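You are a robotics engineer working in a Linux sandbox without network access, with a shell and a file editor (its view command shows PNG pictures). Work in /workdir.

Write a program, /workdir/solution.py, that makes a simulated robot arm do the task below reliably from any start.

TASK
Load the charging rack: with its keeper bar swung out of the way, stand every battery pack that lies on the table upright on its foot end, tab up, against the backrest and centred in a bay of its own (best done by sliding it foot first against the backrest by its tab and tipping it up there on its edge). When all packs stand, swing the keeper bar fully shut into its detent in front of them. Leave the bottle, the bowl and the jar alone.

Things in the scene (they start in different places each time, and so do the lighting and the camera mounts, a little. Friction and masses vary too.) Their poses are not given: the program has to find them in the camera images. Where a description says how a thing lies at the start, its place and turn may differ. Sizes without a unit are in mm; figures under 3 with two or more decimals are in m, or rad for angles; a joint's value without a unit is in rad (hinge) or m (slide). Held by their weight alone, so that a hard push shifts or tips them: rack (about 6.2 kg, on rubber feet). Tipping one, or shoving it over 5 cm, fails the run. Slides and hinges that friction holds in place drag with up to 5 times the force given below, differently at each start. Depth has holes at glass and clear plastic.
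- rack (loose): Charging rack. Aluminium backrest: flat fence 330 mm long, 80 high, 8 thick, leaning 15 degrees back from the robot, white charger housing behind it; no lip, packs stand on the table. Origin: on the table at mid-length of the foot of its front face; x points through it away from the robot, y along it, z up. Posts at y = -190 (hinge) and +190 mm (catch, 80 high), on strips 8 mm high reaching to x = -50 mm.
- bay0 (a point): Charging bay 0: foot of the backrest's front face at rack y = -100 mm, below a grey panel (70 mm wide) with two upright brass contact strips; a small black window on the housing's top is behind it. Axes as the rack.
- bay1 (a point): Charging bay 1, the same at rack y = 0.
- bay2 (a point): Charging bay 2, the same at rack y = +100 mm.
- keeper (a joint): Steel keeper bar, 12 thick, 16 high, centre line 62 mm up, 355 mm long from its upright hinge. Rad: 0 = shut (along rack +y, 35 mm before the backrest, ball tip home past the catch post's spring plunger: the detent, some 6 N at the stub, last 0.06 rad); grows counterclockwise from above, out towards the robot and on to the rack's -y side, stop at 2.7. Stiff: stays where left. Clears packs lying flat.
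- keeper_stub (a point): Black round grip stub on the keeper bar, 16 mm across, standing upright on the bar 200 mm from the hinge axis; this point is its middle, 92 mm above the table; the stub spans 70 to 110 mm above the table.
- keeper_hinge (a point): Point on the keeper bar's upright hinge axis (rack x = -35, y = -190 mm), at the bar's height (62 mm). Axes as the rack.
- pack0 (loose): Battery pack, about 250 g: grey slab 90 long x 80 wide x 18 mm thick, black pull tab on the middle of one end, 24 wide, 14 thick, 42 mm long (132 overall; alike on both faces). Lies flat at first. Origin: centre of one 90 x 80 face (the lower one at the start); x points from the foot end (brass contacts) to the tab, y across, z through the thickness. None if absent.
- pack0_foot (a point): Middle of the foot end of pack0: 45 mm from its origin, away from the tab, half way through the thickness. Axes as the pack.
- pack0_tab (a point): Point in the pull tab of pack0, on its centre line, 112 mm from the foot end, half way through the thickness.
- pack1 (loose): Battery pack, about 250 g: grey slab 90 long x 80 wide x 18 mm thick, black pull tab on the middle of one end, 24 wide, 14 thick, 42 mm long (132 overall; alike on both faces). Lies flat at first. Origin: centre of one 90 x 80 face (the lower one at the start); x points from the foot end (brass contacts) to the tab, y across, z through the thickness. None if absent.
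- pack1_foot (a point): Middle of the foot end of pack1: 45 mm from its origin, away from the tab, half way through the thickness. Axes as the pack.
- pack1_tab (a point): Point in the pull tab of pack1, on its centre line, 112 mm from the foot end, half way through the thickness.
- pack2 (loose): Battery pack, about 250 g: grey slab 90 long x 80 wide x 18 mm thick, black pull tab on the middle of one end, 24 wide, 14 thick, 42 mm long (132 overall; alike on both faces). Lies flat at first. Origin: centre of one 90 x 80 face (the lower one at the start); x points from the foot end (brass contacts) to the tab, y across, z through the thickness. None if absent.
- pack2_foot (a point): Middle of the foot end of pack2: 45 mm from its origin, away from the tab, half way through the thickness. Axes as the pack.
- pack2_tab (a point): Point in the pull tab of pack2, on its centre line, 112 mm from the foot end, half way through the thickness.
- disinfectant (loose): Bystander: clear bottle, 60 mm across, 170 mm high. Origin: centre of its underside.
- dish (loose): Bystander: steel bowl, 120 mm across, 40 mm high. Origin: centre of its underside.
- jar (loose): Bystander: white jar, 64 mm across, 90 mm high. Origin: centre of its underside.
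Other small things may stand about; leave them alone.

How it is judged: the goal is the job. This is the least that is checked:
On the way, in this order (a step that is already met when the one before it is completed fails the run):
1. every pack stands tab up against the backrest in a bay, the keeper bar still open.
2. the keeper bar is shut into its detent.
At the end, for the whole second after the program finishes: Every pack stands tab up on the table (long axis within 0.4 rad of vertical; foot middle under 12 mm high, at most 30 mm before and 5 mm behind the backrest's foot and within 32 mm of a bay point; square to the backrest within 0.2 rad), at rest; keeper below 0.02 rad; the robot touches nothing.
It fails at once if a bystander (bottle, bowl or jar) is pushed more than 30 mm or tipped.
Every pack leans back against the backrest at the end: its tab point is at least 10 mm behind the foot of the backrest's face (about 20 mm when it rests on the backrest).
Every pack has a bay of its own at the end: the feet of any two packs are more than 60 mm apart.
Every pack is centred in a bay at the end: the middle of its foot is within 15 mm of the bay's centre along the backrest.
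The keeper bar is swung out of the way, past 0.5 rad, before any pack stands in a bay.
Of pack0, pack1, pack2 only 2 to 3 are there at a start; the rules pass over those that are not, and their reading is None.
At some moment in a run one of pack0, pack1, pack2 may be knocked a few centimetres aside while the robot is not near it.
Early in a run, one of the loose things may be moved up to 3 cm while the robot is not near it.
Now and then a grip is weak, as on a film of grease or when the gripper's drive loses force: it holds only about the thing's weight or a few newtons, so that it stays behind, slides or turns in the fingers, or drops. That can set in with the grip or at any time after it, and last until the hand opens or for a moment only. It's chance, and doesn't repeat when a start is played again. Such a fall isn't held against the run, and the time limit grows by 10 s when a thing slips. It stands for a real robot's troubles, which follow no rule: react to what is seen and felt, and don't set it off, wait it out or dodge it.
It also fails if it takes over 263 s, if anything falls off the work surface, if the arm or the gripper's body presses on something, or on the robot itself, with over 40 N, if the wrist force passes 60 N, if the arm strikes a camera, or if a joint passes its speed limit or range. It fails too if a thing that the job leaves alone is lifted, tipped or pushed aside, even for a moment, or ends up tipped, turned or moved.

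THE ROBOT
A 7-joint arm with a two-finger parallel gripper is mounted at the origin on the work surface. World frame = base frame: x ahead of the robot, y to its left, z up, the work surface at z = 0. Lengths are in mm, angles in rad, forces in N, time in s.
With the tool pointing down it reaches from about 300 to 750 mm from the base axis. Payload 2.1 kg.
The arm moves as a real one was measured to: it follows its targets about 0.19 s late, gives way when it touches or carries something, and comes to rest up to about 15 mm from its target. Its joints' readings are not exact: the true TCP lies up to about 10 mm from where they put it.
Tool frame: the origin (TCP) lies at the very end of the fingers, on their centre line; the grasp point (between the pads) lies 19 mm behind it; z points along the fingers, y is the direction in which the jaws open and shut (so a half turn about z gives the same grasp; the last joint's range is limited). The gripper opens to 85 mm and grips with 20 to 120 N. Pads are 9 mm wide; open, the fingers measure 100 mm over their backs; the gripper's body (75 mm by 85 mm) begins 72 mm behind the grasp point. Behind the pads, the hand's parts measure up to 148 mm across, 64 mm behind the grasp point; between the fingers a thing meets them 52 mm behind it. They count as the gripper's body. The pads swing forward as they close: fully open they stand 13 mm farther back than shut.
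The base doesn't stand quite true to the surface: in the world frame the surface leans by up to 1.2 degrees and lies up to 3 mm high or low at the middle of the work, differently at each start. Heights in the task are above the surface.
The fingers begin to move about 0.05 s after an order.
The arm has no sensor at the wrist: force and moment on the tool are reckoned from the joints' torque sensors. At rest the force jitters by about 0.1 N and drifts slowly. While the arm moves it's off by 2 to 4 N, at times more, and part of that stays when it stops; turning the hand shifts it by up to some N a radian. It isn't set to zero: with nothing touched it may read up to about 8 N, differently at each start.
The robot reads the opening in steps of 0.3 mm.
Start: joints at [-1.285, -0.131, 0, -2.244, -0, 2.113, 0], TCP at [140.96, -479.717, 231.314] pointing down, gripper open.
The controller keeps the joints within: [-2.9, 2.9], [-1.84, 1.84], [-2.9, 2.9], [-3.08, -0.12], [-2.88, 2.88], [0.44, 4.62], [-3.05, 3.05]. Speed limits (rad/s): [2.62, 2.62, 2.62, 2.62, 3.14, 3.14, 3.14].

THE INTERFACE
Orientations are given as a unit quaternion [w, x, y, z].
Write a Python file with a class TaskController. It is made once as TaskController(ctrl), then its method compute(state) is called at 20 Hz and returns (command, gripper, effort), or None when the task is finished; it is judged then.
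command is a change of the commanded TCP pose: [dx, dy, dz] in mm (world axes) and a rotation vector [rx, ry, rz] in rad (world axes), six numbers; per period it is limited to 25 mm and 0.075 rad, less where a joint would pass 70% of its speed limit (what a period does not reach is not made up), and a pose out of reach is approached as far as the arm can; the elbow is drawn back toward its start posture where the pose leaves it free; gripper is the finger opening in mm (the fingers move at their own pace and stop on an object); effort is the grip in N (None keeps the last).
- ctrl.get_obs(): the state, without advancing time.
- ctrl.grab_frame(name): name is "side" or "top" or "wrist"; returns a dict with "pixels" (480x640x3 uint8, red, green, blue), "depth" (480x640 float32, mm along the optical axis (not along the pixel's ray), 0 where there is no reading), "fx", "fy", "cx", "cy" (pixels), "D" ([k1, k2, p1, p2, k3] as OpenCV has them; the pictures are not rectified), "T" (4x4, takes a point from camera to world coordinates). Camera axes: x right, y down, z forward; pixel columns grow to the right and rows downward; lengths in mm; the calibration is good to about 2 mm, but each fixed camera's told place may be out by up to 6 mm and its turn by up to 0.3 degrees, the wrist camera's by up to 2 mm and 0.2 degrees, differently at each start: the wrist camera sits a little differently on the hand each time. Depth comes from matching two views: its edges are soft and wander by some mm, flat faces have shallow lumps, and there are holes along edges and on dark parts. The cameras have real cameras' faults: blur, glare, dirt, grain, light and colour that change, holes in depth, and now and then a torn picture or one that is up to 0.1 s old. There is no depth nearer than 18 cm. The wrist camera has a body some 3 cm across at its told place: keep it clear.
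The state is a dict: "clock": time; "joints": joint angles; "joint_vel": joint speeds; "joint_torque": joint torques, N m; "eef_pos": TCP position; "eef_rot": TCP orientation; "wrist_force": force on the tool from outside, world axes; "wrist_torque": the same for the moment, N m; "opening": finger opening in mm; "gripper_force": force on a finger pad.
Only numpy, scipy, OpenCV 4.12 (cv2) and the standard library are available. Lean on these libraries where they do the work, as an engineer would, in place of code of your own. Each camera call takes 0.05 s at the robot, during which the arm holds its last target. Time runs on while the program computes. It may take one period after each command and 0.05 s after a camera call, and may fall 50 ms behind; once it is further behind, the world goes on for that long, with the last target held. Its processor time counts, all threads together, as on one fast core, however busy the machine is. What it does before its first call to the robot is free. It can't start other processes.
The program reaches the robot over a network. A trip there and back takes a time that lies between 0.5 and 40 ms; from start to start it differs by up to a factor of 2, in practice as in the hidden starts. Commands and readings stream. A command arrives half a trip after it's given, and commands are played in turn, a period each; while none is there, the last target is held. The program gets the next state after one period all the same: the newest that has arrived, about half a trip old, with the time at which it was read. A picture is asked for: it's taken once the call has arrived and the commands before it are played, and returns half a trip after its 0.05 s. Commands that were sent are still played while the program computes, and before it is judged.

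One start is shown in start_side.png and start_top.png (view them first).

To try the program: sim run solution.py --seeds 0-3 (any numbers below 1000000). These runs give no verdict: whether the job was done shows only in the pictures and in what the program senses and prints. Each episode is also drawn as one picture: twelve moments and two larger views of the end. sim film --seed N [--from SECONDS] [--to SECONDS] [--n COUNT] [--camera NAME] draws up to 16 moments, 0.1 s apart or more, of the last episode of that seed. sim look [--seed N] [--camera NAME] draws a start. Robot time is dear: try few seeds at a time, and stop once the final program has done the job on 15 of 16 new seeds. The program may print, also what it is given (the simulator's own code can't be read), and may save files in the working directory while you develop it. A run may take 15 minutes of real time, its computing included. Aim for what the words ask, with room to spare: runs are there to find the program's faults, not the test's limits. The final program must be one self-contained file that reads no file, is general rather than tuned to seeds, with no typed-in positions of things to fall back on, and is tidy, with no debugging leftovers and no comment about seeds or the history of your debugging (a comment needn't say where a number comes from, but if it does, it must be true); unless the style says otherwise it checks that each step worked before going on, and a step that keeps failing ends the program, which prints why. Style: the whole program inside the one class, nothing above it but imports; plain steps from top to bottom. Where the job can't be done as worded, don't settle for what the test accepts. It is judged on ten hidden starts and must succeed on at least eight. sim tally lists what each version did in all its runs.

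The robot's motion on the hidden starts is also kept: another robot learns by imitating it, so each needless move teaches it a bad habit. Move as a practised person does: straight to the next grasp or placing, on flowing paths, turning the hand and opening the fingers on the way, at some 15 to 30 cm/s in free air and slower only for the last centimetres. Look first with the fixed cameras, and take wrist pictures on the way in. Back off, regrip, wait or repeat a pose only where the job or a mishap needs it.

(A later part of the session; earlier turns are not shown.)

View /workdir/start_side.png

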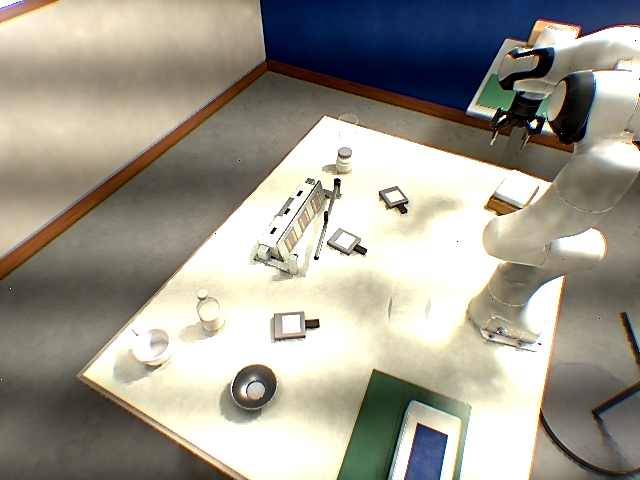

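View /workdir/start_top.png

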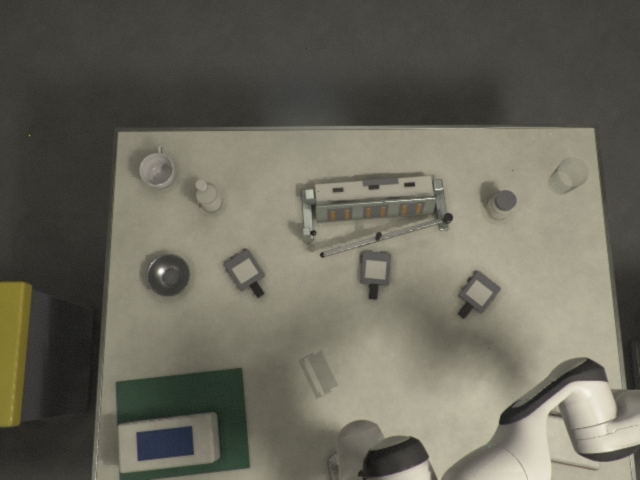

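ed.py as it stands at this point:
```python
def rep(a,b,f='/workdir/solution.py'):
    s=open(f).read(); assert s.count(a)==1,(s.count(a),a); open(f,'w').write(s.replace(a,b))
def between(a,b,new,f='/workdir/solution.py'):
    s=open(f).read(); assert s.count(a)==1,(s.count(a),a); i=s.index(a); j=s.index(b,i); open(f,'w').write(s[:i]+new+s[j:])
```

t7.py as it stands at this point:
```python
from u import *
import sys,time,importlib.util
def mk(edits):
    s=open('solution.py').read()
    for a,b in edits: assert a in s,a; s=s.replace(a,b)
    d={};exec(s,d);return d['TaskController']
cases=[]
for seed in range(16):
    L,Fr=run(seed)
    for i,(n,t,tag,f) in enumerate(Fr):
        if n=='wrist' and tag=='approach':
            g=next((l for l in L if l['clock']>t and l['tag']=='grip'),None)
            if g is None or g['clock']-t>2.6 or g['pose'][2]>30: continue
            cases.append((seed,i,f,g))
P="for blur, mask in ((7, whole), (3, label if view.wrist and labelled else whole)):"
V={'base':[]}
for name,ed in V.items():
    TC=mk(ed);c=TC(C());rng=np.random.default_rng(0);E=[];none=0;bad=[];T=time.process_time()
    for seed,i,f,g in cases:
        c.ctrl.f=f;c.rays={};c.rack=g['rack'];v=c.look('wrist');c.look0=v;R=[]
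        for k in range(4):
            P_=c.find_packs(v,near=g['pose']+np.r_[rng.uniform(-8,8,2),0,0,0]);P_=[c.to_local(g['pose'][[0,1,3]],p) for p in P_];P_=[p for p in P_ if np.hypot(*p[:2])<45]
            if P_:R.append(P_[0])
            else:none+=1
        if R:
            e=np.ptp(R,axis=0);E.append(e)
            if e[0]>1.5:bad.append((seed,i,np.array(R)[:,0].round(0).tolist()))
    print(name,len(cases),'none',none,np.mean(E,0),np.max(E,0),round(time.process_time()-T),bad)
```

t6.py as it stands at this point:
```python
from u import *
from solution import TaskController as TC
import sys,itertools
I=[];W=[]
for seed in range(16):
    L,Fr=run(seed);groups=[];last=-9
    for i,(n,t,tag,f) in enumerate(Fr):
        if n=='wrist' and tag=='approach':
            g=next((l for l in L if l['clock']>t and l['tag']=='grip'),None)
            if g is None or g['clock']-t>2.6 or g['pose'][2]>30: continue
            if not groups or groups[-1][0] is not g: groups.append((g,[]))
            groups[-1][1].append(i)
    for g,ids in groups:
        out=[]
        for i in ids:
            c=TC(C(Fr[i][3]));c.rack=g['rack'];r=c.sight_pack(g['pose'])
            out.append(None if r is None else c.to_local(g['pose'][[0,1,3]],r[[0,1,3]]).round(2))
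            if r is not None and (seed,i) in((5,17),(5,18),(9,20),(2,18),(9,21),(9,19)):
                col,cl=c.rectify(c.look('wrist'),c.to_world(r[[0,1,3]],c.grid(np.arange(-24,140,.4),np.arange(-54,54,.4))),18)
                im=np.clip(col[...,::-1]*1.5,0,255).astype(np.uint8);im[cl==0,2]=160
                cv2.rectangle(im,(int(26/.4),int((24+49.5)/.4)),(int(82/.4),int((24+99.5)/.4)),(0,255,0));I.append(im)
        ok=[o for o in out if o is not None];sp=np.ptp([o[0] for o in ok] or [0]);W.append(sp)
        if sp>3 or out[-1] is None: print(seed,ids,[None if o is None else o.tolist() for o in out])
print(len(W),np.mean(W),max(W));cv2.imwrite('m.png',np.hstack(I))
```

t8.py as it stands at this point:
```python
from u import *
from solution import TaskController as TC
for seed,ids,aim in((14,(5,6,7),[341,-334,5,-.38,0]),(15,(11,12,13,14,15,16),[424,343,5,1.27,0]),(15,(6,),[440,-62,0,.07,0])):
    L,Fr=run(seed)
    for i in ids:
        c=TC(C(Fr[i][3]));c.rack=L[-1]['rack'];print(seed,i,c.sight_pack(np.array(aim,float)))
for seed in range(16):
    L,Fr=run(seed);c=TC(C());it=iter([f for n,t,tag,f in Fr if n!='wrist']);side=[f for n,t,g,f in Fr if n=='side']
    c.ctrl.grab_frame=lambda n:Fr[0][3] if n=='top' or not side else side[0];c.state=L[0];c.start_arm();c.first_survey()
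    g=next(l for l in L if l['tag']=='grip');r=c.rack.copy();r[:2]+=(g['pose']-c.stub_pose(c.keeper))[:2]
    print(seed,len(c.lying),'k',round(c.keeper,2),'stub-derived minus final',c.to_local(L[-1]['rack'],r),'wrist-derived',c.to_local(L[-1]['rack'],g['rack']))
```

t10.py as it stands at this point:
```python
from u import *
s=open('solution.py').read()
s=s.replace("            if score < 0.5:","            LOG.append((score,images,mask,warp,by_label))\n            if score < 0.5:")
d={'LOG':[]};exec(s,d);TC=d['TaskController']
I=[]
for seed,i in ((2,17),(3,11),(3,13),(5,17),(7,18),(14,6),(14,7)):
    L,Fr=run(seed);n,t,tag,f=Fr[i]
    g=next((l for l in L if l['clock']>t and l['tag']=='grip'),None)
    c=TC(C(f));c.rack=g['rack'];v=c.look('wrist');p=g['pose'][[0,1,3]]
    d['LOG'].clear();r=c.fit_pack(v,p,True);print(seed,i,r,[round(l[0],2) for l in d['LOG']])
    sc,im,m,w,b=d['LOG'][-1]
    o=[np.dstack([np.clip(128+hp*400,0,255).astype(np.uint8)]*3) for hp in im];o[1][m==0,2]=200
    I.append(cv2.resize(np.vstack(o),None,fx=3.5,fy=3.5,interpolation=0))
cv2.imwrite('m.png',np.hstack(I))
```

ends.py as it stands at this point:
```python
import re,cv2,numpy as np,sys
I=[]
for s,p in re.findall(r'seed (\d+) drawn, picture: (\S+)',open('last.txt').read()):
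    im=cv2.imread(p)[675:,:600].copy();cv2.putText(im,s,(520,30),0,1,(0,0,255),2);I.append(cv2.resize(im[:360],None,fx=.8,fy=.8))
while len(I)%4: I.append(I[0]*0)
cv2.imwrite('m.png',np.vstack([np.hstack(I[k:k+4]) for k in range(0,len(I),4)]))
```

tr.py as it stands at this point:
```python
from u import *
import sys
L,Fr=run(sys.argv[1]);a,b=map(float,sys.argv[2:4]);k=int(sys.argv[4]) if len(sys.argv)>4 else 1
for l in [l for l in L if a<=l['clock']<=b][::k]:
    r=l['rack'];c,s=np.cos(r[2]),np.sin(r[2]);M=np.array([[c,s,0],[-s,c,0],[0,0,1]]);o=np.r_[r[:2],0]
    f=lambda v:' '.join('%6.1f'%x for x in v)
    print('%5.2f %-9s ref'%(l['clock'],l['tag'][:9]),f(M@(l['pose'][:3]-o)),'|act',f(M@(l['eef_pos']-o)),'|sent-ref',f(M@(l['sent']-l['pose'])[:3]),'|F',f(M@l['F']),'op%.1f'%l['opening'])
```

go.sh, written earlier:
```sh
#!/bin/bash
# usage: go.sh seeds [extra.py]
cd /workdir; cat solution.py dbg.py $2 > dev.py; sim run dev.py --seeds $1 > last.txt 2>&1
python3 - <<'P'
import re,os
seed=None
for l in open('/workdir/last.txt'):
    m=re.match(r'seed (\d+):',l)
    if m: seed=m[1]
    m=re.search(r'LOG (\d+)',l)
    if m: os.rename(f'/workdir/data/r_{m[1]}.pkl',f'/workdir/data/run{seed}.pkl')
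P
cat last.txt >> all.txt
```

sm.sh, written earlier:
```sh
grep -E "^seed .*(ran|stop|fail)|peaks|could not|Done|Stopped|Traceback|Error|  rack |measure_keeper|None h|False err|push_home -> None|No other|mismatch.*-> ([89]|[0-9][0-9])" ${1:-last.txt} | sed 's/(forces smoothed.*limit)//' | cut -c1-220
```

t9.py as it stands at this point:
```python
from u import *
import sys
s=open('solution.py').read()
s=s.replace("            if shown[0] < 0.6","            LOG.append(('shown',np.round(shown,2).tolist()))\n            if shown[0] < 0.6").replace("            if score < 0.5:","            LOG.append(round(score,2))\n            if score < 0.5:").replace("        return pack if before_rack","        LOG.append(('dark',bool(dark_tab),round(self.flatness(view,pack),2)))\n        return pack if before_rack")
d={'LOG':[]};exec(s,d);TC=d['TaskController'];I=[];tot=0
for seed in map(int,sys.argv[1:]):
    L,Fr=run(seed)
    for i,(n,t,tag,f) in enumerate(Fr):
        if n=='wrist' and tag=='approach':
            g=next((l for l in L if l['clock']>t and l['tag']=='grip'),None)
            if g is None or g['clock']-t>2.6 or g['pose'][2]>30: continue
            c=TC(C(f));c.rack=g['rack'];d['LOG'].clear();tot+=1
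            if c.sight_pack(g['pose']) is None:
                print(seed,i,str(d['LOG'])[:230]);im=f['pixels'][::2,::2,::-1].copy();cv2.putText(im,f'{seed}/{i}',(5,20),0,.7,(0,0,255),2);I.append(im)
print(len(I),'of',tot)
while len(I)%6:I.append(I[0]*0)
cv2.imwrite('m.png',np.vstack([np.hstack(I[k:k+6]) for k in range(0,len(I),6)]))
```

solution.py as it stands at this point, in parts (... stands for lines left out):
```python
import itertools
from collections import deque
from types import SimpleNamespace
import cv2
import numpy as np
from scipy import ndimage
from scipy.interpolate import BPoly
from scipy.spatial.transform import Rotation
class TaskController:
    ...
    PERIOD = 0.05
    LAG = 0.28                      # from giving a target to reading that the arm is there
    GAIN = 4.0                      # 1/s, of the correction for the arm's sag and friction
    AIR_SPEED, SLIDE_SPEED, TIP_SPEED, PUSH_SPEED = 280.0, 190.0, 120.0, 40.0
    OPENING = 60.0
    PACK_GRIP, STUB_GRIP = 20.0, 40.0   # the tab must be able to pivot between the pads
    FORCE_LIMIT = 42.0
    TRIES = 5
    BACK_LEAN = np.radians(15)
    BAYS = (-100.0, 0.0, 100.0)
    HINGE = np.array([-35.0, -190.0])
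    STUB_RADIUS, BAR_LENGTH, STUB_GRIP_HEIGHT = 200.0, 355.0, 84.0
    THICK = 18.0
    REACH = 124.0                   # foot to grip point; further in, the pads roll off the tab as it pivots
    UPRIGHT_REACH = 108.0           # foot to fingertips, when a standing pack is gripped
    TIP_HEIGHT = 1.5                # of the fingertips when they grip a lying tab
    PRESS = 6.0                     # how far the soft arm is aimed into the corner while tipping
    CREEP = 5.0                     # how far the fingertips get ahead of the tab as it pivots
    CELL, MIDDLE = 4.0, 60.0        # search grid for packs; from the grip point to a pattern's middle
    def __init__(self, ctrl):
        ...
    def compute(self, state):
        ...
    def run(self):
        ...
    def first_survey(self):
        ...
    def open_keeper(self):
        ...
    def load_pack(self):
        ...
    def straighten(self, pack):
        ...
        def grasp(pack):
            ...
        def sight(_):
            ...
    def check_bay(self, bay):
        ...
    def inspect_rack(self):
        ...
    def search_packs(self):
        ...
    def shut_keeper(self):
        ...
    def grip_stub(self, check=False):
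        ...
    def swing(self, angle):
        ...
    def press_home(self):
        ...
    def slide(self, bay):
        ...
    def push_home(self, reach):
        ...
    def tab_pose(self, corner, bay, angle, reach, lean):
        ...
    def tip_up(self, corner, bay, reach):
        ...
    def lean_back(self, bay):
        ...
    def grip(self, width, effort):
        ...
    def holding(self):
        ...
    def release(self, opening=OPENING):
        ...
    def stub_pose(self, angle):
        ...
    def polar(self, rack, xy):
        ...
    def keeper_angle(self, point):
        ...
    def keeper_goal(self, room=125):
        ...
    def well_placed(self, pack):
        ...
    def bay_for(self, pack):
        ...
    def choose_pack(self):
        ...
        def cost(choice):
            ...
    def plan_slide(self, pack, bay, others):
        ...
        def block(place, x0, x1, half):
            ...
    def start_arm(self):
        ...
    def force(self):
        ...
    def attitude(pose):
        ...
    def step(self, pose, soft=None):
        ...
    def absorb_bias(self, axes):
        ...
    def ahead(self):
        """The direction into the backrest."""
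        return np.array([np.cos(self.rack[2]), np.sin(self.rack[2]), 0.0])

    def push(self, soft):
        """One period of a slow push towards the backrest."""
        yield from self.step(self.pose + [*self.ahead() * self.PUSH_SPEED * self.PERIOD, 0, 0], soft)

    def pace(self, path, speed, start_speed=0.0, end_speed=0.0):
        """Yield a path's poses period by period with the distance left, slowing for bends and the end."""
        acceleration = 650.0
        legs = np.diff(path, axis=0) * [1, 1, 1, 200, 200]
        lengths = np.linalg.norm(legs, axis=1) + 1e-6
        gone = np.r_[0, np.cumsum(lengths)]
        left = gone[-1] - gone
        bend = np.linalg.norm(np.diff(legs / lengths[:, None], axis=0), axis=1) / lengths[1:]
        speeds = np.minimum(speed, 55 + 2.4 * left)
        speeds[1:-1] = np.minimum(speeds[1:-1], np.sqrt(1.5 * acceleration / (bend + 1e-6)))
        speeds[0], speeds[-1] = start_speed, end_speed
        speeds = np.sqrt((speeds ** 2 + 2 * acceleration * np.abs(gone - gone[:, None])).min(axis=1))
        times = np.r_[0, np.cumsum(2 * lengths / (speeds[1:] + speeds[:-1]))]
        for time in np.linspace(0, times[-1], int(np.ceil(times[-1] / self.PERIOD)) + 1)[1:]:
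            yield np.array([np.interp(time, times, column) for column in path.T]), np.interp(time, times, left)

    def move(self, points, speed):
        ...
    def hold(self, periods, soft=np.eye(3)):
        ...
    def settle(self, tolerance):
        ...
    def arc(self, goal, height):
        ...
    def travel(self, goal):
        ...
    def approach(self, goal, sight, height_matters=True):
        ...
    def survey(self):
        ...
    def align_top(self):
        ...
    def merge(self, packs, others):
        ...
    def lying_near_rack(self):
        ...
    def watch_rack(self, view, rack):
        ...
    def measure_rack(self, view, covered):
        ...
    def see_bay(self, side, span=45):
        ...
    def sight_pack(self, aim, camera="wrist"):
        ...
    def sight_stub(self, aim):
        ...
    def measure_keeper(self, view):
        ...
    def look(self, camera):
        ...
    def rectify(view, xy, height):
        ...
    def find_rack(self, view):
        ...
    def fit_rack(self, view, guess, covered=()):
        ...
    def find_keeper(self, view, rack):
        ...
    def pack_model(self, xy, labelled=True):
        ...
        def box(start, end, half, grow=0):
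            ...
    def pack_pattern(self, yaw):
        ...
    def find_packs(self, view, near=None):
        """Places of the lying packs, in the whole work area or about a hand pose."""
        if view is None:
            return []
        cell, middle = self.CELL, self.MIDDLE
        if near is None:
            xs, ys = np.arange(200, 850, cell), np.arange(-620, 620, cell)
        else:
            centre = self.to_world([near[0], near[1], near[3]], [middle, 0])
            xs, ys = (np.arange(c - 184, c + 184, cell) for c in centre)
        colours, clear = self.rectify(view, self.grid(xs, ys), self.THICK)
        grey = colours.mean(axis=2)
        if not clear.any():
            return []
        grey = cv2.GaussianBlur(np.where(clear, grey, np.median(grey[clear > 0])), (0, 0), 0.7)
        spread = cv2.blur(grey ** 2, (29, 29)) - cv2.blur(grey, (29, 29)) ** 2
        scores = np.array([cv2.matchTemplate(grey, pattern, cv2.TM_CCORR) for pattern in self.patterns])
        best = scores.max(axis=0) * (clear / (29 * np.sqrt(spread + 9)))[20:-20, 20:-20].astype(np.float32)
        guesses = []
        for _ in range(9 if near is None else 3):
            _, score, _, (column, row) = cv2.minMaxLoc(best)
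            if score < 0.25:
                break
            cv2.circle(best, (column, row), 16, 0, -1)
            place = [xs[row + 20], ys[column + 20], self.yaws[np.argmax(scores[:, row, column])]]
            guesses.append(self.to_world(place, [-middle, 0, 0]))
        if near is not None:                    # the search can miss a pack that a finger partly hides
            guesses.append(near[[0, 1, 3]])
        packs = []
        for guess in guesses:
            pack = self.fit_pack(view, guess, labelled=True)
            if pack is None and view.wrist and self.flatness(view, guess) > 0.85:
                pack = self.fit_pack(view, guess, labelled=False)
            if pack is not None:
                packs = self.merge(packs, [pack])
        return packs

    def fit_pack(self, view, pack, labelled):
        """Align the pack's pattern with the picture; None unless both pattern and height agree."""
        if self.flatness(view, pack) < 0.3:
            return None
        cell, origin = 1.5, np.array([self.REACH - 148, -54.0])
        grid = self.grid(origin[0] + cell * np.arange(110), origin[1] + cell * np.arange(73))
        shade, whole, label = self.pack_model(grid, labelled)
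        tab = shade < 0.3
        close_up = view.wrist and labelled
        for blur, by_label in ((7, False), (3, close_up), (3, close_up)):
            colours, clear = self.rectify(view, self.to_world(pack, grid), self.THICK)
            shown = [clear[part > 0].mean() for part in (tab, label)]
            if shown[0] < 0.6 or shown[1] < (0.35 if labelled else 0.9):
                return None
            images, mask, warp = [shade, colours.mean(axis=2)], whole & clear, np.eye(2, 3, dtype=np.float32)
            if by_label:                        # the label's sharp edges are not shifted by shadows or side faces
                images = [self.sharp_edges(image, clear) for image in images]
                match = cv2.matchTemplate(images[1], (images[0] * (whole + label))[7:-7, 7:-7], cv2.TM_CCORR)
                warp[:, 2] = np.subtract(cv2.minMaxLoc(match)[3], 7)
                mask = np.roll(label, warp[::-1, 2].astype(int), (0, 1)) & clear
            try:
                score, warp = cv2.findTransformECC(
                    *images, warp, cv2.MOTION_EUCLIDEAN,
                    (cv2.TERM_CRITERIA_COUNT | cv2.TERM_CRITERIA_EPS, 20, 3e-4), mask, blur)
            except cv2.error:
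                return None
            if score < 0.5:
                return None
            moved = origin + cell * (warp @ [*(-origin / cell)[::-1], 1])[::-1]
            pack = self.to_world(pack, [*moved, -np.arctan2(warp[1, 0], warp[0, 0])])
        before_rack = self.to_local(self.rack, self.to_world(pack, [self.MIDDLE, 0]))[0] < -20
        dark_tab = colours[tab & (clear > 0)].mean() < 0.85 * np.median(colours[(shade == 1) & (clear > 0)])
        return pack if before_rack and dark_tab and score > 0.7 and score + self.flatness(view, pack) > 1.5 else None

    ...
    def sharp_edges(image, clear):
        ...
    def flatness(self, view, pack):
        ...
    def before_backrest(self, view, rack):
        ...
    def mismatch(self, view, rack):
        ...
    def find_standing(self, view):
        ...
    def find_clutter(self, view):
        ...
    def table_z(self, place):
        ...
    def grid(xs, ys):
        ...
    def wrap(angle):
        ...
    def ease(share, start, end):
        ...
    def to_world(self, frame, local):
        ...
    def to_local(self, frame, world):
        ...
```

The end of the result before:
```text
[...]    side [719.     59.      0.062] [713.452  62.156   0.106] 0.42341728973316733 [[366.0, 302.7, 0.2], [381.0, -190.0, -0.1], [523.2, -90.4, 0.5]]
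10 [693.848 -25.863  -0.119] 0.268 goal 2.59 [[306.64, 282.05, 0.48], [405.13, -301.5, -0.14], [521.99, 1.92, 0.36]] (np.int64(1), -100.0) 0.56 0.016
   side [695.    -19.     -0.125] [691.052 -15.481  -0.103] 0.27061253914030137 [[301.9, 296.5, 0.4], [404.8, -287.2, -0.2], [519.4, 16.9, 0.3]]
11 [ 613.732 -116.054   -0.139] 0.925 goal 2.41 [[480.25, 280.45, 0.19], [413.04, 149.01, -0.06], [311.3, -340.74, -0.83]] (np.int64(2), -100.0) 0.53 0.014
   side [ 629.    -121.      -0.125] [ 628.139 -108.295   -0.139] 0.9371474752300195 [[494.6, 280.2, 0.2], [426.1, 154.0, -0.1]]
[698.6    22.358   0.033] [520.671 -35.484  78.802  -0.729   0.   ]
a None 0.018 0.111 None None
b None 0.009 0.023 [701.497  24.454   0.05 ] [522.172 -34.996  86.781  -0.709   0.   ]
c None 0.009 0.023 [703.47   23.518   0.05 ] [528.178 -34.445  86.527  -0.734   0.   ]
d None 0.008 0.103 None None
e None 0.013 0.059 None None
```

```bash
cd /workdir && python3 - <<'E'
from ed import *
rep("(images[0] * (whole + label))[7:-7, 7:-7]","(images[0] * label)[5:-5, 5:-5]")
rep("[3], 7)","[3], 5)")
E
python3 t9.py $(seq 0 15); python3 t7.py; python3 t6.py; python3 t8.py | head -10; python3 t10.py
```

```text
0 6 [('shown', [1.0, 0.28]), ('shown', [1.0, 0.28]), ('shown', [1.0, 0.19]), ('shown', [1.0, 0.19])]
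3 12 [('shown', [0.55, 0.24]), ('shown', [0.55, 0.24])]
3 26 [('shown', [0.98, 0.12]), ('shown', [0.98, 0.12])]
4 16 [('shown', [0.65, 0.08]), ('shown', [0.65, 0.08])]
5 16 [('shown', [0.98, 0.05]), ('shown', [0.99, 0.1]), ('shown', [0.99, 0.1])]
5 17 [('shown', [1.0, 0.83]), 0.83, ('shown', [1.0, 0.86]), 0.26, ('shown', [1.0, 0.83])]
9 5 [('shown', [0.98, 0.06]), ('shown', [0.98, 0.06])]
13 18 [('shown', [0.84, 0.12]), ('shown', [0.84, 0.12])]
14 7 [('shown', [1.0, 0.95]), 0.78, ('shown', [1.0, 0.96]), 0.59, ('shown', [1.0, 0.99]), 0.61, ('dark', True, np.float64(0.9)), ('shown', [1.0, 0.95]), ('shown', [1.0, 0.97]), 0.76, ('shown', [1.0, 0.97]), 0.6, ('shown', [1.0, 0.99]),
9 of 144
base 144 none 39 [0.017 0.057 0.001] [0.078 0.238 0.003] 46 []
1 [11, 12, 13] [[6.55, 0.09, -0.02], [3.25, 0.93, -0.02], [0.82, 0.85, -0.02]]
2 [10, 11, 12] [[-0.1, -3.81, -0.02], [-5.8, 0.78, -0.02], [-0.05, 0.13, -0.0]]
2 [16, 17, 18] [[2.83, -6.49, -0.02], [4.35, -4.68, -0.02], [0.19, 1.45, -0.02]]
3 [11, 12, 13] [[-4.14, -5.34, 0.05], None, [0.34, -2.74, 0.06]]
6 [8, 9, 10] [[-2.64, -0.74, 0.0], [0.57, -1.48, -0.0], [-0.37, 0.07, -0.0]]
7 [16, 17, 18] [[-4.47, -5.7, 0.03], [-1.32, -4.04, 0.04], [-0.3, -1.43, 0.04]]
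10 [11, 12, 13] [[-3.15, -4.55, -0.01], [-0.2, -2.04, -0.0], [-0.02, -0.04, -0.0]]
11 [5, 6, 7] [[0.6, -2.11, 0.0], [-2.89, -1.0, -0.0], [0.2, 1.08, 0.0]]
14 [5, 6, 7] [[11.88, -0.04, -0.1], [11.2, 1.69, -0.09], None]
48 1.9414583333333333 5.75
14 5 [ 342.551 -333.703    7.161   -0.408    0.   ]
14 6 [ 342.44  -331.812    6.806   -0.399    0.   ]
14 7 None
15 11 None
15 12 None
15 13 [424.743 342.063   7.668   1.276   0.   ]
15 14 [424.443 342.957   7.658   1.275   0.   ]
15 15 [423.9   343.445   7.584   1.276   0.   ]
15 16 [423.616 343.569   7.534   1.273   0.   ]
15 6 None
2 17 [410.455 374.512   0.316] [0.85, 0.92, 0.93]
3 11 [417.007 274.611   0.926] [0.89, 0.98, 0.99]
3 13 [417.898 279.715   0.932] [0.85, 0.98, 0.99]
5 17 None [0.83, 0.26]
7 18 [454.944  78.118   0.596] [0.85, 0.93, 0.96]
14 6 [ 342.423 -331.863   -0.398] [0.76, 0.85, 0.86]
14 7 None [0.76, 0.6, 0.61]
```

```bash
cd /workdir && python3 - <<'E'
from ed import *
rep("[5:-5, 5:-5]","[6:-6, 6:-6]")
rep("[3], 5)","[3], 6)")
E
python3 t10.py; python3 t9.py $(seq 0 15) | cut -c1-100; sed -n '/def fit_pack/,/def flatness/p' solution.py
```

```text
2 17 [410.455 374.512   0.316] [0.85, 0.92, 0.93]
3 11 [417.007 274.611   0.926] [0.89, 0.98, 0.99]
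3 13 None [0.85, 0.57, 0.52]
5 17 None [0.83, 0.26]
7 18 [454.944  78.118   0.596] [0.85, 0.93, 0.96]
14 6 [ 342.433 -331.829   -0.398] [0.76, 0.85, 0.86]
14 7 [ 342.981 -330.203   -0.401] [0.76, 0.83, 0.85]
0 6 [('shown', [1.0, 0.28]), ('shown', [1.0, 0.28]), ('shown', [1.0, 0.19]), ('shown', [1.0, 0.19])]
3 12 [('shown', [0.55, 0.24]), ('shown', [0.55, 0.24])]
3 13 [('shown', [1.0, 0.77]), 0.84, ('shown', [1.0, 0.73]), 0.57, ('shown', [1.0, 0.88]), 0.53, ('da
3 26 [('shown', [0.98, 0.12]), ('shown', [0.98, 0.12])]
4 16 [('shown', [0.65, 0.08]), ('shown', [0.65, 0.08])]
5 16 [('shown', [0.98, 0.05]), ('shown', [0.99, 0.1]), ('shown', [0.99, 0.1])]
5 17 [('shown', [1.0, 0.83]), 0.83, ('shown', [1.0, 0.86]), 0.26, ('shown', [1.0, 0.83])]
9 5 [('shown', [0.98, 0.06]), ('shown', [0.98, 0.06])]
13 18 [('shown', [0.84, 0.12]), ('shown', [0.84, 0.12])]
9 of 144
    def fit_pack(self, view, pack, labelled):
        """Align the pack's pattern with the picture; None unless both pattern and height agree."""
        if self.flatness(view, pack) < 0.3:
            return None
        cell, origin = 1.5, np.array([self.REACH - 148, -54.0])
        grid = self.grid(origin[0] + cell * np.arange(110), origin[1] + cell * np.arange(73))
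        shade, whole, label = self.pack_model(grid, labelled)
        tab = shade < 0.3
        close_up = view.wrist and labelled
        for blur, by_label in ((7, False), (3, close_up), (3, close_up)):
            colours, clear = self.rectify(view, self.to_world(pack, grid), self.THICK)
            shown = [clear[part > 0].mean() for part in (tab, label)]
            if shown[0] < 0.6 or shown[1] < (0.35 if labelled else 0.9):
                return None
            images, mask, warp = [shade, colours.mean(axis=2)], whole & clear, np.eye(2, 3, dtype=np.float32)
            if by_label:                        # the label's sharp edges are not shifted by shadows or side faces
                images = [self.sharp_edges(image, clear) for image in images]
                match = cv2.matchTemplate(images[1], (images[0] * label)[6:-6, 6:-6], cv2.TM_CCORR)
                warp[:, 2] = np.subtract(cv2.minMaxLoc(match)[3], 6)
                mask = np.roll(label, warp[::-1, 2].astype(int), (0, 1)) & clear
            try:
                score, warp = cv2.findTransformECC(
                    *images, warp, cv2.MOTION_EUCLIDEAN,
                    (cv2.TERM_CRITERIA_COUNT | cv2.TERM_CRITERIA_EPS, 20, 3e-4), mask, blur)
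            except cv2.error:
                return None
            if score < 0.5:
                return None
            moved = origin + cell * (warp @ [*(-origin / cell)[::-1], 1])[::-1]
            pack = self.to_world(pack, [*moved, -np.arctan2(warp[1, 0], warp[0, 0])])
        before_rack = self.to_local(self.rack, self.to_world(pack, [self.MIDDLE, 0]))[0] < -20
        dark_tab = colours[tab & (clear > 0)].mean() < 0.85 * np.median(colours[(shade == 1) & (clear > 0)])
        return pack if before_rack and dark_tab and score > 0.7 and score + self.flatness(view, pack) > 1.5 else None

    @staticmethod
    def sharp_edges(image, clear):
        """Contrast with the near surroundings, without the hand and without soft changes of the light."""
        log, weight = np.log(image + 0.1), clear.astype(np.float32)
        around = cv2.GaussianBlur(log * weight, (0, 0), 2) / (cv2.GaussianBlur(weight, (0, 0), 2) + 1e-6)
        return np.clip(log - around, -0.25, 0.25) * weight

    def flatness(self, view, pack):
```

```bash
cd /workdir && python3 - <<'E'
from ed import *
rep('''        for guess in guesses:
''','''        for guess in guesses:
            if len(self.merge(packs, [guess])) == len(packs):
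                continue
''')
rep("def pace(self, path, speed, start_speed=0.0, end_speed=0.0)","def pace(self, path, speed, end_speed=0.0)")
rep("speeds[0], speeds[-1] = start_speed, end_speed","speeds[0], speeds[-1] = 0.0, end_speed")
E
python3 t9.py $(seq 0 15) | tail -1; ./go.sh 14-17; bash sm.sh; grep -E "sight_pack" last.txt | awk '{print $4}' | tr '\n' ' '; python3 ends.py
```

View /workdir/m.png

```text
9 of 144
seed 14: ran (45.6 s, 0.28 s of it while the program computed)
  peaks : {'wrist_N': 18.8, 'joint_speed': 0.57}
        44.0 measure_keeper [28] 4ms -> 0.0021026640362959443 
          rack [695.12  36.68   0.13] [] [[-9.4, -102.0, 0.0, 0.28], [-8.57, 4.0, 0.01, 0.26], [-8.9, 104.0, 0.0, 0.27]]
    Done: 3 packs stand in their bays and the keeper is shut.
seed 15: ran (40.95 s, 0.34 s of it while the program computed)
  peaks : {'wrist_N': 17.69, 'joint_speed': 0.56}
         8.6 sight_pack [6] 32ms -> None h170
     10.4- 11.0 slide -> False err[ 3.49 20.25 -8.4 ] F[-0.91  0.34 -0.61] op3 k1.804
    11.5 s: could not load a pack
        12.3 sight_pack [9] 50ms -> None h81
        13.4 sight_pack [11] 42ms -> None h95
        21.6 sight_pack [14] 105ms -> None h118
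        39.3 measure_keeper [25] 4ms -> 0.0005788760388601034 
          rack [703.64 -28.23  -0.11] [] [[-10.78, -94.0, 0.0, 0.28], [-11.1, 100.0, -0.0, 0.29]]
    Done: 2 packs stand in their bays and the keeper is shut.
seed 16: ran (35.54 s, 0.33 s of it while the program computed)
  peaks : {'wrist_N': 17.13, 'joint_speed': 0.53}
        34.0 measure_keeper [22] 4ms -> 0.0009001811632631859 
          rack [703.76  -7.4   -0.02] [] [[-10.26, -102.0, 0.01, 0.27], [-10.73, 2.0, 0.01, 0.28]]
    Done: 2 packs stand in their bays and the keeper is shut.
seed 17: ran (71.57 s, 0.61 s of it while the program computed)
  peaks : {'wrist_N': 19.94, 'joint_speed': 0.47}
        45.8 measure_keeper [28] 4ms -> 0.001246618479371687 
          rack [655.24 -15.2   -0.02] [[503.6, 87.1, -0.0]] [[-9.89, -102.0, 0.01, 0.27], [-9.17, 4.0, 0.0, 0.25]]
        69.8 measure_keeper [45] 4ms -> -0.0006649806179364476 
          rack [655.24 -15.2   -0.02] [] [[-9.76, -104.0, 0.0, 0.27], [-9.67, 4.0, 0.0, 0.26], [-10.33, 104.0, 0.0, 0.27]]
    Done: 3 packs stand in their bays and the keeper is shut.
43ms 41ms 59ms 58ms 48ms 52ms 44ms 88ms 46ms 45ms 59ms 32ms 43ms 49ms 50ms 49ms 42ms 105ms 38ms 49ms 33ms 47ms 49ms 44ms 60ms 48ms 55ms 54ms 61ms 46ms 69ms 73ms 53ms 43ms 54ms 47ms 47ms 44ms 56ms 66ms 57ms 47ms 59ms
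```

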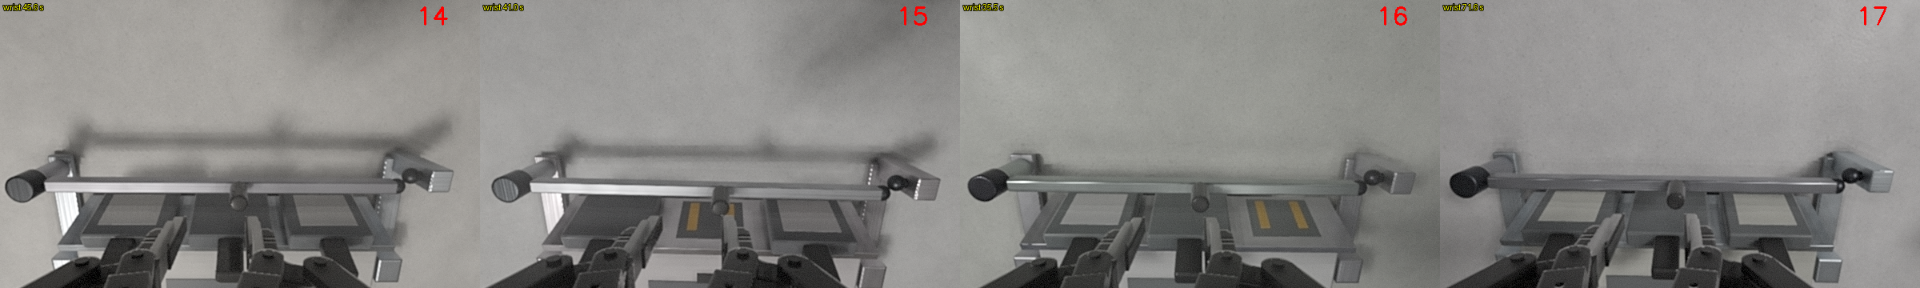

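```bash
cd /workdir && awk '/^seed 15: ran/,/^seed 16: ran/' last.txt | cut -c1-230 | head -60; python3 tr.py 15 9.0 12 2; awk '/^seed 17: ran/,0' last.txt | cut -c1-250 | tail -55
```

```text
seed 15: ran (40.95 s, 0.34 s of it while the program computed)
  peaks (forces smoothed over 0.04 s; joint_speed as a share of its limit): {'wrist_N': 17.69, 'joint_speed': 0.56}
  printed:
         0.0 first_survey [1] 387ms -> None rack[694.65 -15.93  -0.14] z-5.6 sureFalse ly[[410.5, 346.9, 1.2]] st[]
         2.5 sight_stub [2] 31ms -> [480.85 -90.97  82.88  -0.62   0.  ] h149 rack[694.65 -15.93  -0.14] False
         2.7 sight_stub [3] 25ms -> [481.97 -88.32  83.25  -0.63   0.  ] h96 rack[694.65 -15.93  -0.14] False
         3.0 sight_stub [4] 23ms -> [481.33 -87.76  83.02  -0.63   0.  ] h57 rack[694.65 -15.93  -0.14] False
      0.0-  3.7 approach -> (array([481.33, -87.76,  83.02,  -0.63,   0.  ]), np.True_) err[3.29 0.11 3.23] F[-2.65  0.9   1.07] op60 k1.076
      3.7-  4.2 grip -> True err[ 3.11 -0.17 -2.2 ] F[-2.32  0.71  3.87] op14 k1.076
      4.2-  5.7 swing -> True err[-0.96  8.99 -1.1 ] F[1.34 2.32 1.21] op14 k1.804
      5.7-  6.1 release -> None err[-0.14  0.14 -0.63] F[-0.48 -1.37 -0.27] op36 k1.804
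         6.1 survey [5] 218ms -> None rack[699.56 -27.16  -0.14] z-0.0 sureTrue ly[[433.8, -59.5, 0.0], [414.9, 335.6, 1.2]] st[]
         8.6 sight_pack [6] 32ms -> None h170
         9.0 sight_pack [7] 43ms -> [423.64 341.06   7.43   1.27   0.  ] h134
         9.2 sight_pack [8] 49ms -> [421.72 342.81   7.71   1.28   0.  ] h92
      6.1- 10.0 approach -> (array([421.72, 342.81,   7.71,   1.28,   0.  ]), np.True_) err[0.58 0.68 2.24] F[ 0.76 -2.28  0.55] op60 k1.804
     10.0- 10.4 grip -> True err[ 5.65  1.03 -1.71] F[-1.23 -0.39  1.47] op23 k1.804
     10.4- 11.0 slide -> False err[ 3.49 20.25 -8.4 ] F[-0.91  0.34 -0.61] op3 k1.804
     11.0- 11.5 release -> None err[-0.86 -5.28  2.21] F[ 0.23 -0.82 -0.36] op45 k1.804
    11.5 s: could not load a pack
        12.3 sight_pack [9] 50ms -> None h81
        13.1 sight_pack [10] 49ms -> [446.64 338.9    8.21   1.47   0.  ] h154
        13.4 sight_pack [11] 42ms -> None h95
     11.5- 14.5 approach -> (array([446.64, 338.9 ,   8.21,   1.47,   0.  ]), np.True_) err[-2.28 -0.84  2.33] F[ 0.45 -0.17 -0.16] op60 k1.804
     14.5- 14.9 grip -> True err[-0.44  0.78 -1.  ] F[-2.4  -1.07  1.7 ] op23 k1.804
     14.9- 18.2 slide -> True err[-17.77   2.02   3.66] F[-1.98  0.86  0.66] op23 k1.804
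     18.2- 19.0 push_home -> 0.23467417662023138 err[-14.49   5.02  -0.64] F[-5.57  1.66  0.81] op23 k1.804
        21.3 see_bay [12] 29ms -> True rack[705.07 -29.42  -0.12] z3.9 sureTrue ly[[433.8, -59.5, 0.0]] st[[-9.02, 102.0, 0.01, 0.23]]
     19.0- 21.3 tip_up -> True err[-8.08  1.36  0.09] F[-1.03  0.65  2.  ] op23 k1.804
     21.3- 21.6 release -> None err[-0.82 -0.62 -1.42] F[-0.3   0.63  0.58] op45 k1.804
        21.6 see_bay [13] 31ms -> True rack[704.98 -30.42  -0.12] z3.9 sureTrue ly[[433.8, -59.5, 0.0]] st[[-9.7, 102.0, 0.0, 0.26]]
        21.6 sight_pack [14] 105ms -> None h118
        23.2 sight_pack [15] 38ms -> [440.96 -66.45   0.4    0.07   0.  ] h180
        23.5 sight_pack [16] 49ms -> [440.83 -63.08   0.91   0.07   0.  ] h144
        23.8 sight_pack [17] 33ms -> [440.24 -60.98   1.     0.07   0.  ] h105
     21.6- 24.6 approach -> (array([440.24, -60.98,   1.  ,   0.07,   0.  ]), np.True_) err[-1.84 -1.89  2.39] F[-0.12  1.23 -1.96] op60 k1.804
        24.6 mismatch [18] 0ms -> 0 
     24.6- 25.1 grip -> True err[ 4.    2.07 -1.97] F[0.26 1.72 1.07] op23 k1.804
     25.1- 26.3 slide -> True err[-15.81   2.32  -2.01] F[-0.37  1.13 -0.37] op23 k1.804
     26.3- 27.0 push_home -> -4.627857493337913 err[-12.49   0.78  -2.26] F[-3.29 -0.    0.98] op23 k1.804
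        29.2 see_bay [19] 24ms -> True rack[698.84 -29.71  -0.11] z0.8 sureTrue ly[] st[[-9.01, -106.0, 0.01, 0.22], [-9.7, 102.0, 0.0, 0.26]]
     27.0- 29.2 tip_up -> True err[-10.46   1.88  -2.71] F[-2.64 -0.1   1.33] op23 k1.804
     29.2- 29.6 release -> None err[-0.55 -0.13 -3.48] F[-1.25 -0.21  2.36] op45 k1.804
        29.6 see_bay [20] 15ms -> True rack[698.71 -29.7   -0.11] z0.7 sureTrue ly[] st[[-9.75, -100.0, 0.0, 0.26], [-9.7, 102.0, 0.0, 0.26]]
        31.1 sight_stub [21] 14ms -> [ 443.68 -241.19   80.63    0.13    0.  ] h129 rack[698.71 -29.7   -0.11] True
        31.4 sight_stub [22] 17ms -> [ 441.3  -238.74   80.77    0.12    0.  ] h95 rack[698.71 -29.7   -0.11] True
        31.6 sight_stub [23] 24ms -> [ 440.25 -236.91   80.96    0.11    0.  ] h55 rack[698.71 -29.7   -0.11] True
     29.6- 32.8 approach -> (array([ 440.25, -236.91,   80.96,    0.11,    0.  ]), np.True_) err[-2.42 -0.35 -2.34] F[-0.9   0.71  1.58] op60 k1.792
        32.8 mismatch [24] 0ms -> 0 
        32.8 survey [24] 129ms -> None rack[698.71 -29.7   -0.11] z0.7 sureTrue ly[] st[[-9.75, -100.0, 0.0, 0.26], [-9.7, 102.0, 0.0, 0.26]]
     32.8- 33.4 grip -> True err[-0.37 -0.1  -1.18] F[-1.96  1.67  2.81] op14 k1.792
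     33.4- 35.8 swing -> True err[-17.18   1.17  -3.06] F[-1.87  1.48 -0.82] op14 k0.083
     35.8- 36.6 press_home -> None err[-27.68   2.74  -3.25] F[-13.83   2.16   2.84] op14 k0.000
     36.6- 37.1 release -> None err[-1.55 -0.26 -3.48] F[ 1.9  -0.47  1.06] op34 k0.000
        39.3 measure_keeper [25] 4ms -> 0.0005788760388601034 
          rack [703.64 -28.23  -0.11] [] [[-10.78, -94.0, 0.0, 0.28], [-11.1, 100.0, -0.0, 0.29]]
     37.1- 39.3 inspect_rack -> True err[ 0.08 -1.95 -0.96] F[ 0.89 -0.1   0.06] op34 k0.001
    Done: 2 packs stand in their bays and the keeper is shut.
    LOG 966374519
seed 16: ran (35.54 s, 0.33 s of it while the program computed)
 9.12 approach  ref -325.2  316.7   72.6 |act -323.9  277.8  115.5 |sent-ref    6.5    6.8    0.0 |F    1.2   -1.9    0.2 op60.0
 9.22 approach  ref -324.9  323.5   55.9 |act -328.3  293.3   99.4 |sent-ref    6.3    8.7   -0.8 |F    0.4   -1.9    0.1 op60.0
 9.42 approach  ref -325.2  326.8   41.6 |act -327.5  314.5   75.1 |sent-ref    6.9    8.9   -1.1 |F    0.6   -1.5    0.4 op60.0
 9.52 approach  ref -325.4  328.1   29.9 |act -326.2  322.2   64.4 |sent-ref    7.3    9.0   -2.4 |F    1.1   -2.5    1.2 op60.0
 9.62 approach  ref -325.4  328.6   20.4 |act -324.7  326.1   53.4 |sent-ref    7.1    8.7   -2.4 |F    0.5   -2.4   -0.1 op60.0
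 9.72 approach  ref -325.4  328.8   12.9 |act -324.7  327.9   41.0 |sent-ref    7.1    8.7   -2.4 |F    0.1   -3.1    0.3 op60.0
 9.82 approach  ref -325.4  328.8    9.3 |act -324.9  329.3   28.7 |sent-ref    7.1    8.7   -2.4 |F    0.3   -2.4    0.1 op60.0
 9.92 approach  ref -325.4  328.9    7.7 |act -325.0  329.8   17.9 |sent-ref    7.1    8.7   -2.4 |F    1.0   -1.6   -0.3 op60.0
10.02 grip      ref -325.4  328.9    7.7 |act -325.0  329.6    9.9 |sent-ref    7.0    8.5   -2.1 |F    0.0    0.0    0.0 op60.0
10.12 grip      ref -325.4  328.9    7.7 |act -324.5  329.5    5.5 |sent-ref    6.9    8.4   -1.5 |F   -0.6    0.7    0.6 op59.4
10.22 grip      ref -325.4  328.9    7.7 |act -323.8  329.4    4.3 |sent-ref    6.6    8.4   -1.0 |F   -0.6    1.2    0.7 op45.4
10.32 grip      ref -325.4  328.9    7.7 |act -320.9  330.2    5.5 |sent-ref    6.6    8.4   -1.0 |F   -0.7    0.0    0.4 op30.5
10.42 slide     ref -324.8  326.6    8.5 |act -320.0  330.7    6.0 |sent-ref    5.8    8.1   -0.8 |F   -1.2   -0.6    1.5 op23.0
10.52 slide     ref -323.5  322.0   10.1 |act -320.0  330.6    5.9 |sent-ref    4.5    7.7   -0.4 |F   -2.2   -1.7    3.4 op23.0
10.62 slide     ref -321.4  314.8   12.6 |act -320.1  330.8    5.9 |sent-ref    3.7    7.4   -0.1 |F   -1.5    0.4    1.4 op23.0
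10.72 slide     ref -319.0  306.9   15.2 |act -319.7  330.3    5.8 |sent-ref    2.9    6.8    0.3 |F   -1.4    1.0   -0.5 op23.9
10.82 slide     ref -316.6  299.6   16.0 |act -318.0  327.6    5.9 |sent-ref    1.8    5.6    1.2 |F   -2.6    1.7   -1.0 op24.3
10.92 slide     ref -314.4  293.0   15.9 |act -315.6  320.4    6.2 |sent-ref    0.6    4.4    2.7 |F   -1.8    0.8   -0.7 op24.3
11.02 release   ref -313.0  300.0   12.7 |act -312.6  310.5    7.4 |sent-ref    0.0    0.0    3.5 |F   -0.9    0.2   -0.6 op3.4
11.12 release   ref -312.8  306.0    9.7 |act -309.6  300.9    9.5 |sent-ref    0.0    0.0    3.5 |F    0.3   -0.3   -0.1 op0.0
11.22 release   ref -312.8  306.0    9.7 |act -307.8  294.3   11.5 |sent-ref    0.0    0.0    3.5 |F   -0.0   -1.7   -0.1 op0.6
11.32 release   ref -312.8  306.0    9.7 |act -308.2  295.3   11.9 |sent-ref    0.0    0.0    3.5 |F    0.2   -1.2   -0.2 op14.6
11.42 release   ref -312.8  306.0    9.7 |act -310.9  298.5   11.9 |sent-ref    0.0    0.0    3.5 |F    0.4   -0.9   -1.2 op29.5
11.52 approach  ref -312.8  306.0   11.3 |act -312.9  300.7   11.9 |sent-ref    0.0    0.8    3.2 |F    0.3   -0.8   -0.4 op44.8
11.62 approach  ref -312.8  306.0   16.9 |act -313.5  301.2   11.8 |sent-ref    0.2    1.9    2.7 |F    0.1   -0.6   -0.3 op59.1
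11.72 approach  ref -312.8  306.0   29.7 |act -313.1  300.9   11.8 |sent-ref    0.2    2.6    2.4 |F    0.2   -0.9   -0.7 op60.0
11.82 approach  ref -312.8  306.1   48.9 |act -312.7  300.8   12.0 |sent-ref    0.2    3.4    2.4 |F    0.5   -0.8   -1.1 op60.0
11.92 approach  ref -312.8  306.1   74.3 |act -311.3  302.6   15.3 |sent-ref   -0.0    3.9    2.6 |F   -0.4   -1.0   -1.8 op60.0
        37.5 sight_stub [25] 23ms -> [ 508.2  -381.58   85.04    1.02    0.  ] h87 rack[654.39 -16.18  -0.01] True
        37.7 sight_stub [26] 21ms -> [ 507.25 -381.94   84.83    1.02    0.  ] h56 rack[654.39 -16.18  -0.01] True
     34.9- 38.4 approach -> (array([ 507.25, -381.94,   84.83,    1.02,    0.  ]), np.True_) err[1.08 1.02 3.88] F[ 0.16 -1.29  0.95] op60 k2.601
        38.4 mismatch [27] 0ms -> 0 
        38.4 survey [27] 139ms -> None rack[654.39 -16.18  -0.01] z8.2 sureTrue ly[] st[[-13.16, -98.0, 0.0, 0.26], [-9.29, 2.0, -0.0, 0.26], [-6.13, 98.0, -0.0, 0.26]]
     38.4- 38.9 grip -> True err[ 2.3   0.55 -0.27] F[-1.52  0.69 -1.17] op14 k2.601
     38.9- 42.1 swing -> True err[-17.12  -1.16  -3.46] F[-1.72 -0.06 -2.03] op14 k0.084
     42.1- 43.1 press_home -> None err[-35.74  -0.85  -3.48] F[-17.46   3.15   2.02] op14 k0.000
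     43.1- 43.6 release -> None err[-1.82 -1.26 -3.39] F[ 0.65  1.5  -1.65] op34 k0.000
        45.8 measure_keeper [28] 4ms -> 0.001246618479371687 
          rack [655.24 -15.2   -0.02] [[503.6, 87.1, -0.0]] [[-9.89, -102.0, 0.01, 0.27], [-9.17, 4.0, 0.0, 0.25]]
     43.6- 45.8 inspect_rack -> True err[-0.06 -0.41 -1.79] F[ 0.7   1.17 -1.59] op34 k0.001
        47.4 sight_stub [29] 16ms -> [623.06  -4.95  90.8   -1.6    0.  ] h159 rack[655.24 -15.2   -0.02] True
        47.9 sight_stub [30] 24ms -> [623.09  -2.89  90.64  -1.6    0.  ] h93 rack[655.24 -15.2   -0.02] True
        48.1 sight_stub [31] 24ms -> [622.57  -1.87  90.75  -1.6    0.  ] h50 rack[655.24 -15.2   -0.02] True
     45.8- 48.7 approach -> (array([622.57,  -1.87,  90.75,  -1.6 ,   0.  ]), np.True_) err[ 0.09 -0.86  5.05] F[ 0.68  0.96 -0.32] op60 k-0.010
     48.7- 49.2 grip -> True err[-1.36 -0.5   0.06] F[-1.8  -0.19  1.4 ] op14 k-0.010
     49.2- 51.8 swing -> True err[-1.97  6.24  1.15] F[-0.68  2.04 -0.47] op14 k1.818
     51.8- 52.1 release -> None err[-0.78 -1.56 -0.22] F[-1.46  0.06 -0.33] op37 k1.818
        52.1 mismatch [32] 0ms -> 0 
        52.1 survey [32] 138ms -> None rack[655.24 -15.2   -0.02] z7.7 sureTrue ly[[506.9, 91.3, -0.0]] st[[-9.89, -102.0, 0.01, 0.27], [-9.17, 4.0, 0.0, 0.25]]
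        52.1 sight_pack [33] 66ms -> [506.74  91.37  -2.41  -0.03   0.  ] h90
        53.7 sight_pack [34] 57ms -> [501.67  90.98   7.18  -0.02   0.  ] h181
        54.1 sight_pack [35] 47ms -> [504.9   93.01   8.34  -0.03   0.  ] h139
        54.4 sight_pack [36] 59ms -> [505.15  93.92   8.51  -0.02   0.  ] h97
     52.1- 55.2 approach -> (array([505.15,  93.92,   8.51,  -0.02,   0.  ]), np.True_) err[0.71 0.27 0.2 ] F[-0.98  0.59 -0.46] op60 k1.818
        55.2 mismatch [37] 0ms -> 0 
     55.2- 55.7 grip -> True err[ 3.33  0.05 -1.65] F[-2.84 -0.61  4.07] op23 k1.818
     55.7- 56.0 slide -> True err[-7.74  6.37 -7.22] F[-2.57  1.06  0.68] op23 k1.818
     56.0- 56.8 push_home -> 1.4139530788848305 err[-11.28  -1.29  -2.32] F[-3.5  -1.49 -1.69] op23 k1.818
        59.0 see_bay [38] 25ms -> True rack[655.24 -15.2   -0.02] z8.3 sureTrue ly[] st[[-9.89, -102.0, 0.01, 0.27], [-9.17, 4.0, 0.0, 0.25], [-6.44, 102.0, -0.0, 0.21]]
        59.6 see_bay [39] 18ms -> True rack[655.24 -15.2   -0.02] z8.2 sureTrue ly[] st[[-9.89, -102.0, 0.01, 0.27], [-9.17, 4.0, 0.0, 0.25], [-6.82, 100.0, -0.0, 0.26]]
     56.8- 59.6 tip_up -> True err[-10.97   1.32  -4.23] F[-2.89  0.3  -0.59] op23 k1.818
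     59.6- 60.0 release -> None err[-4.21 -4.   -1.64] F[-0.26 -0.34  0.65] op46 k1.818
        60.0 see_bay [40] 24ms -> True rack[655.24 -15.2   -0.02] z8.1 sureTrue ly[] st[[-9.89, -102.0, 0.01, 0.27], [-9.17, 4.0, 0.0, 0.25], [-6.91, 100.0, 0.0, 0.25]]
        61.9 sight_stub [41] 24ms -> [ 418.75 -258.42   85.82    0.26    0.  ] h123 rack[655.24 -15.2   -0.02] True
        62.3 sight_stub [42] 19ms -> [ 416.07 -259.02   85.14    0.26    0.  ] h88 rack[655.24 -15.2   -0.02] True
        62.4 sight_stub [43] 19ms -> [ 415.18 -258.13   85.04    0.26    0.  ] h58 rack[655.24 -15.2   -0.02] True
     60.0- 63.1 approach -> (array([ 415.18, -258.13,   85.04,    0.26,    0.  ]), np.True_) err[-2.55  0.04  3.76] F[ 0.1  -0.91  0.74] op60 k1.846
        63.1 mismatch [44] 0ms -> 0 
        63.1 survey [44] 133ms -> None rack[655.24 -15.2   -0.02] z8.1 sureTrue ly[] st[[-9.89, -102.0, 0.01, 0.27], [-9.17, 4.0, 0.0, 0.25], [-6.91, 100.0, 0.0, 0.25]]
     63.1- 63.6 grip -> True err[-2.2  0.1 -1.6] F[0.08 1.13 1.32] op14 k1.846
     63.6- 66.1 swing -> True err[-15.28  -1.11  -6.48] F[-0.79  1.54 -3.45] op14 k0.074
     66.1- 67.0 press_home -> None err[-34.6   -0.95  -6.47] F[-15.83   2.08   0.94] op14 k0.000
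     67.0- 67.5 release -> None err[-1.95 -1.01 -3.84] F[ 0.65  1.98 -0.92] op34 k0.000
        69.8 measure_keeper [45] 4ms -> -0.0006649806179364476 
          rack [655.24 -15.2   -0.02] [] [[-9.76, -104.0, 0.0, 0.27], [-9.67, 4.0, 0.0, 0.26], [-10.33, 104.0, 0.0, 0.27]]
     67.5- 69.8 inspect_rack -> True err[-0.16 -0.31 -1.88] F[ 0.17  0.49 -1.52] op34 k-0.001
    Done: 3 packs stand in their bays and the keeper is shut.
    LOG 241552246
seed 14 drawn, picture: /workdir/pics/film_41_14.png
seed 15 drawn, picture: /workdir/pics/film_41_15.png
seed 16 drawn, picture: /workdir/pics/film_41_16.png
seed 17 drawn, picture: /workdir/pics/film_41_17.png
4 run
```

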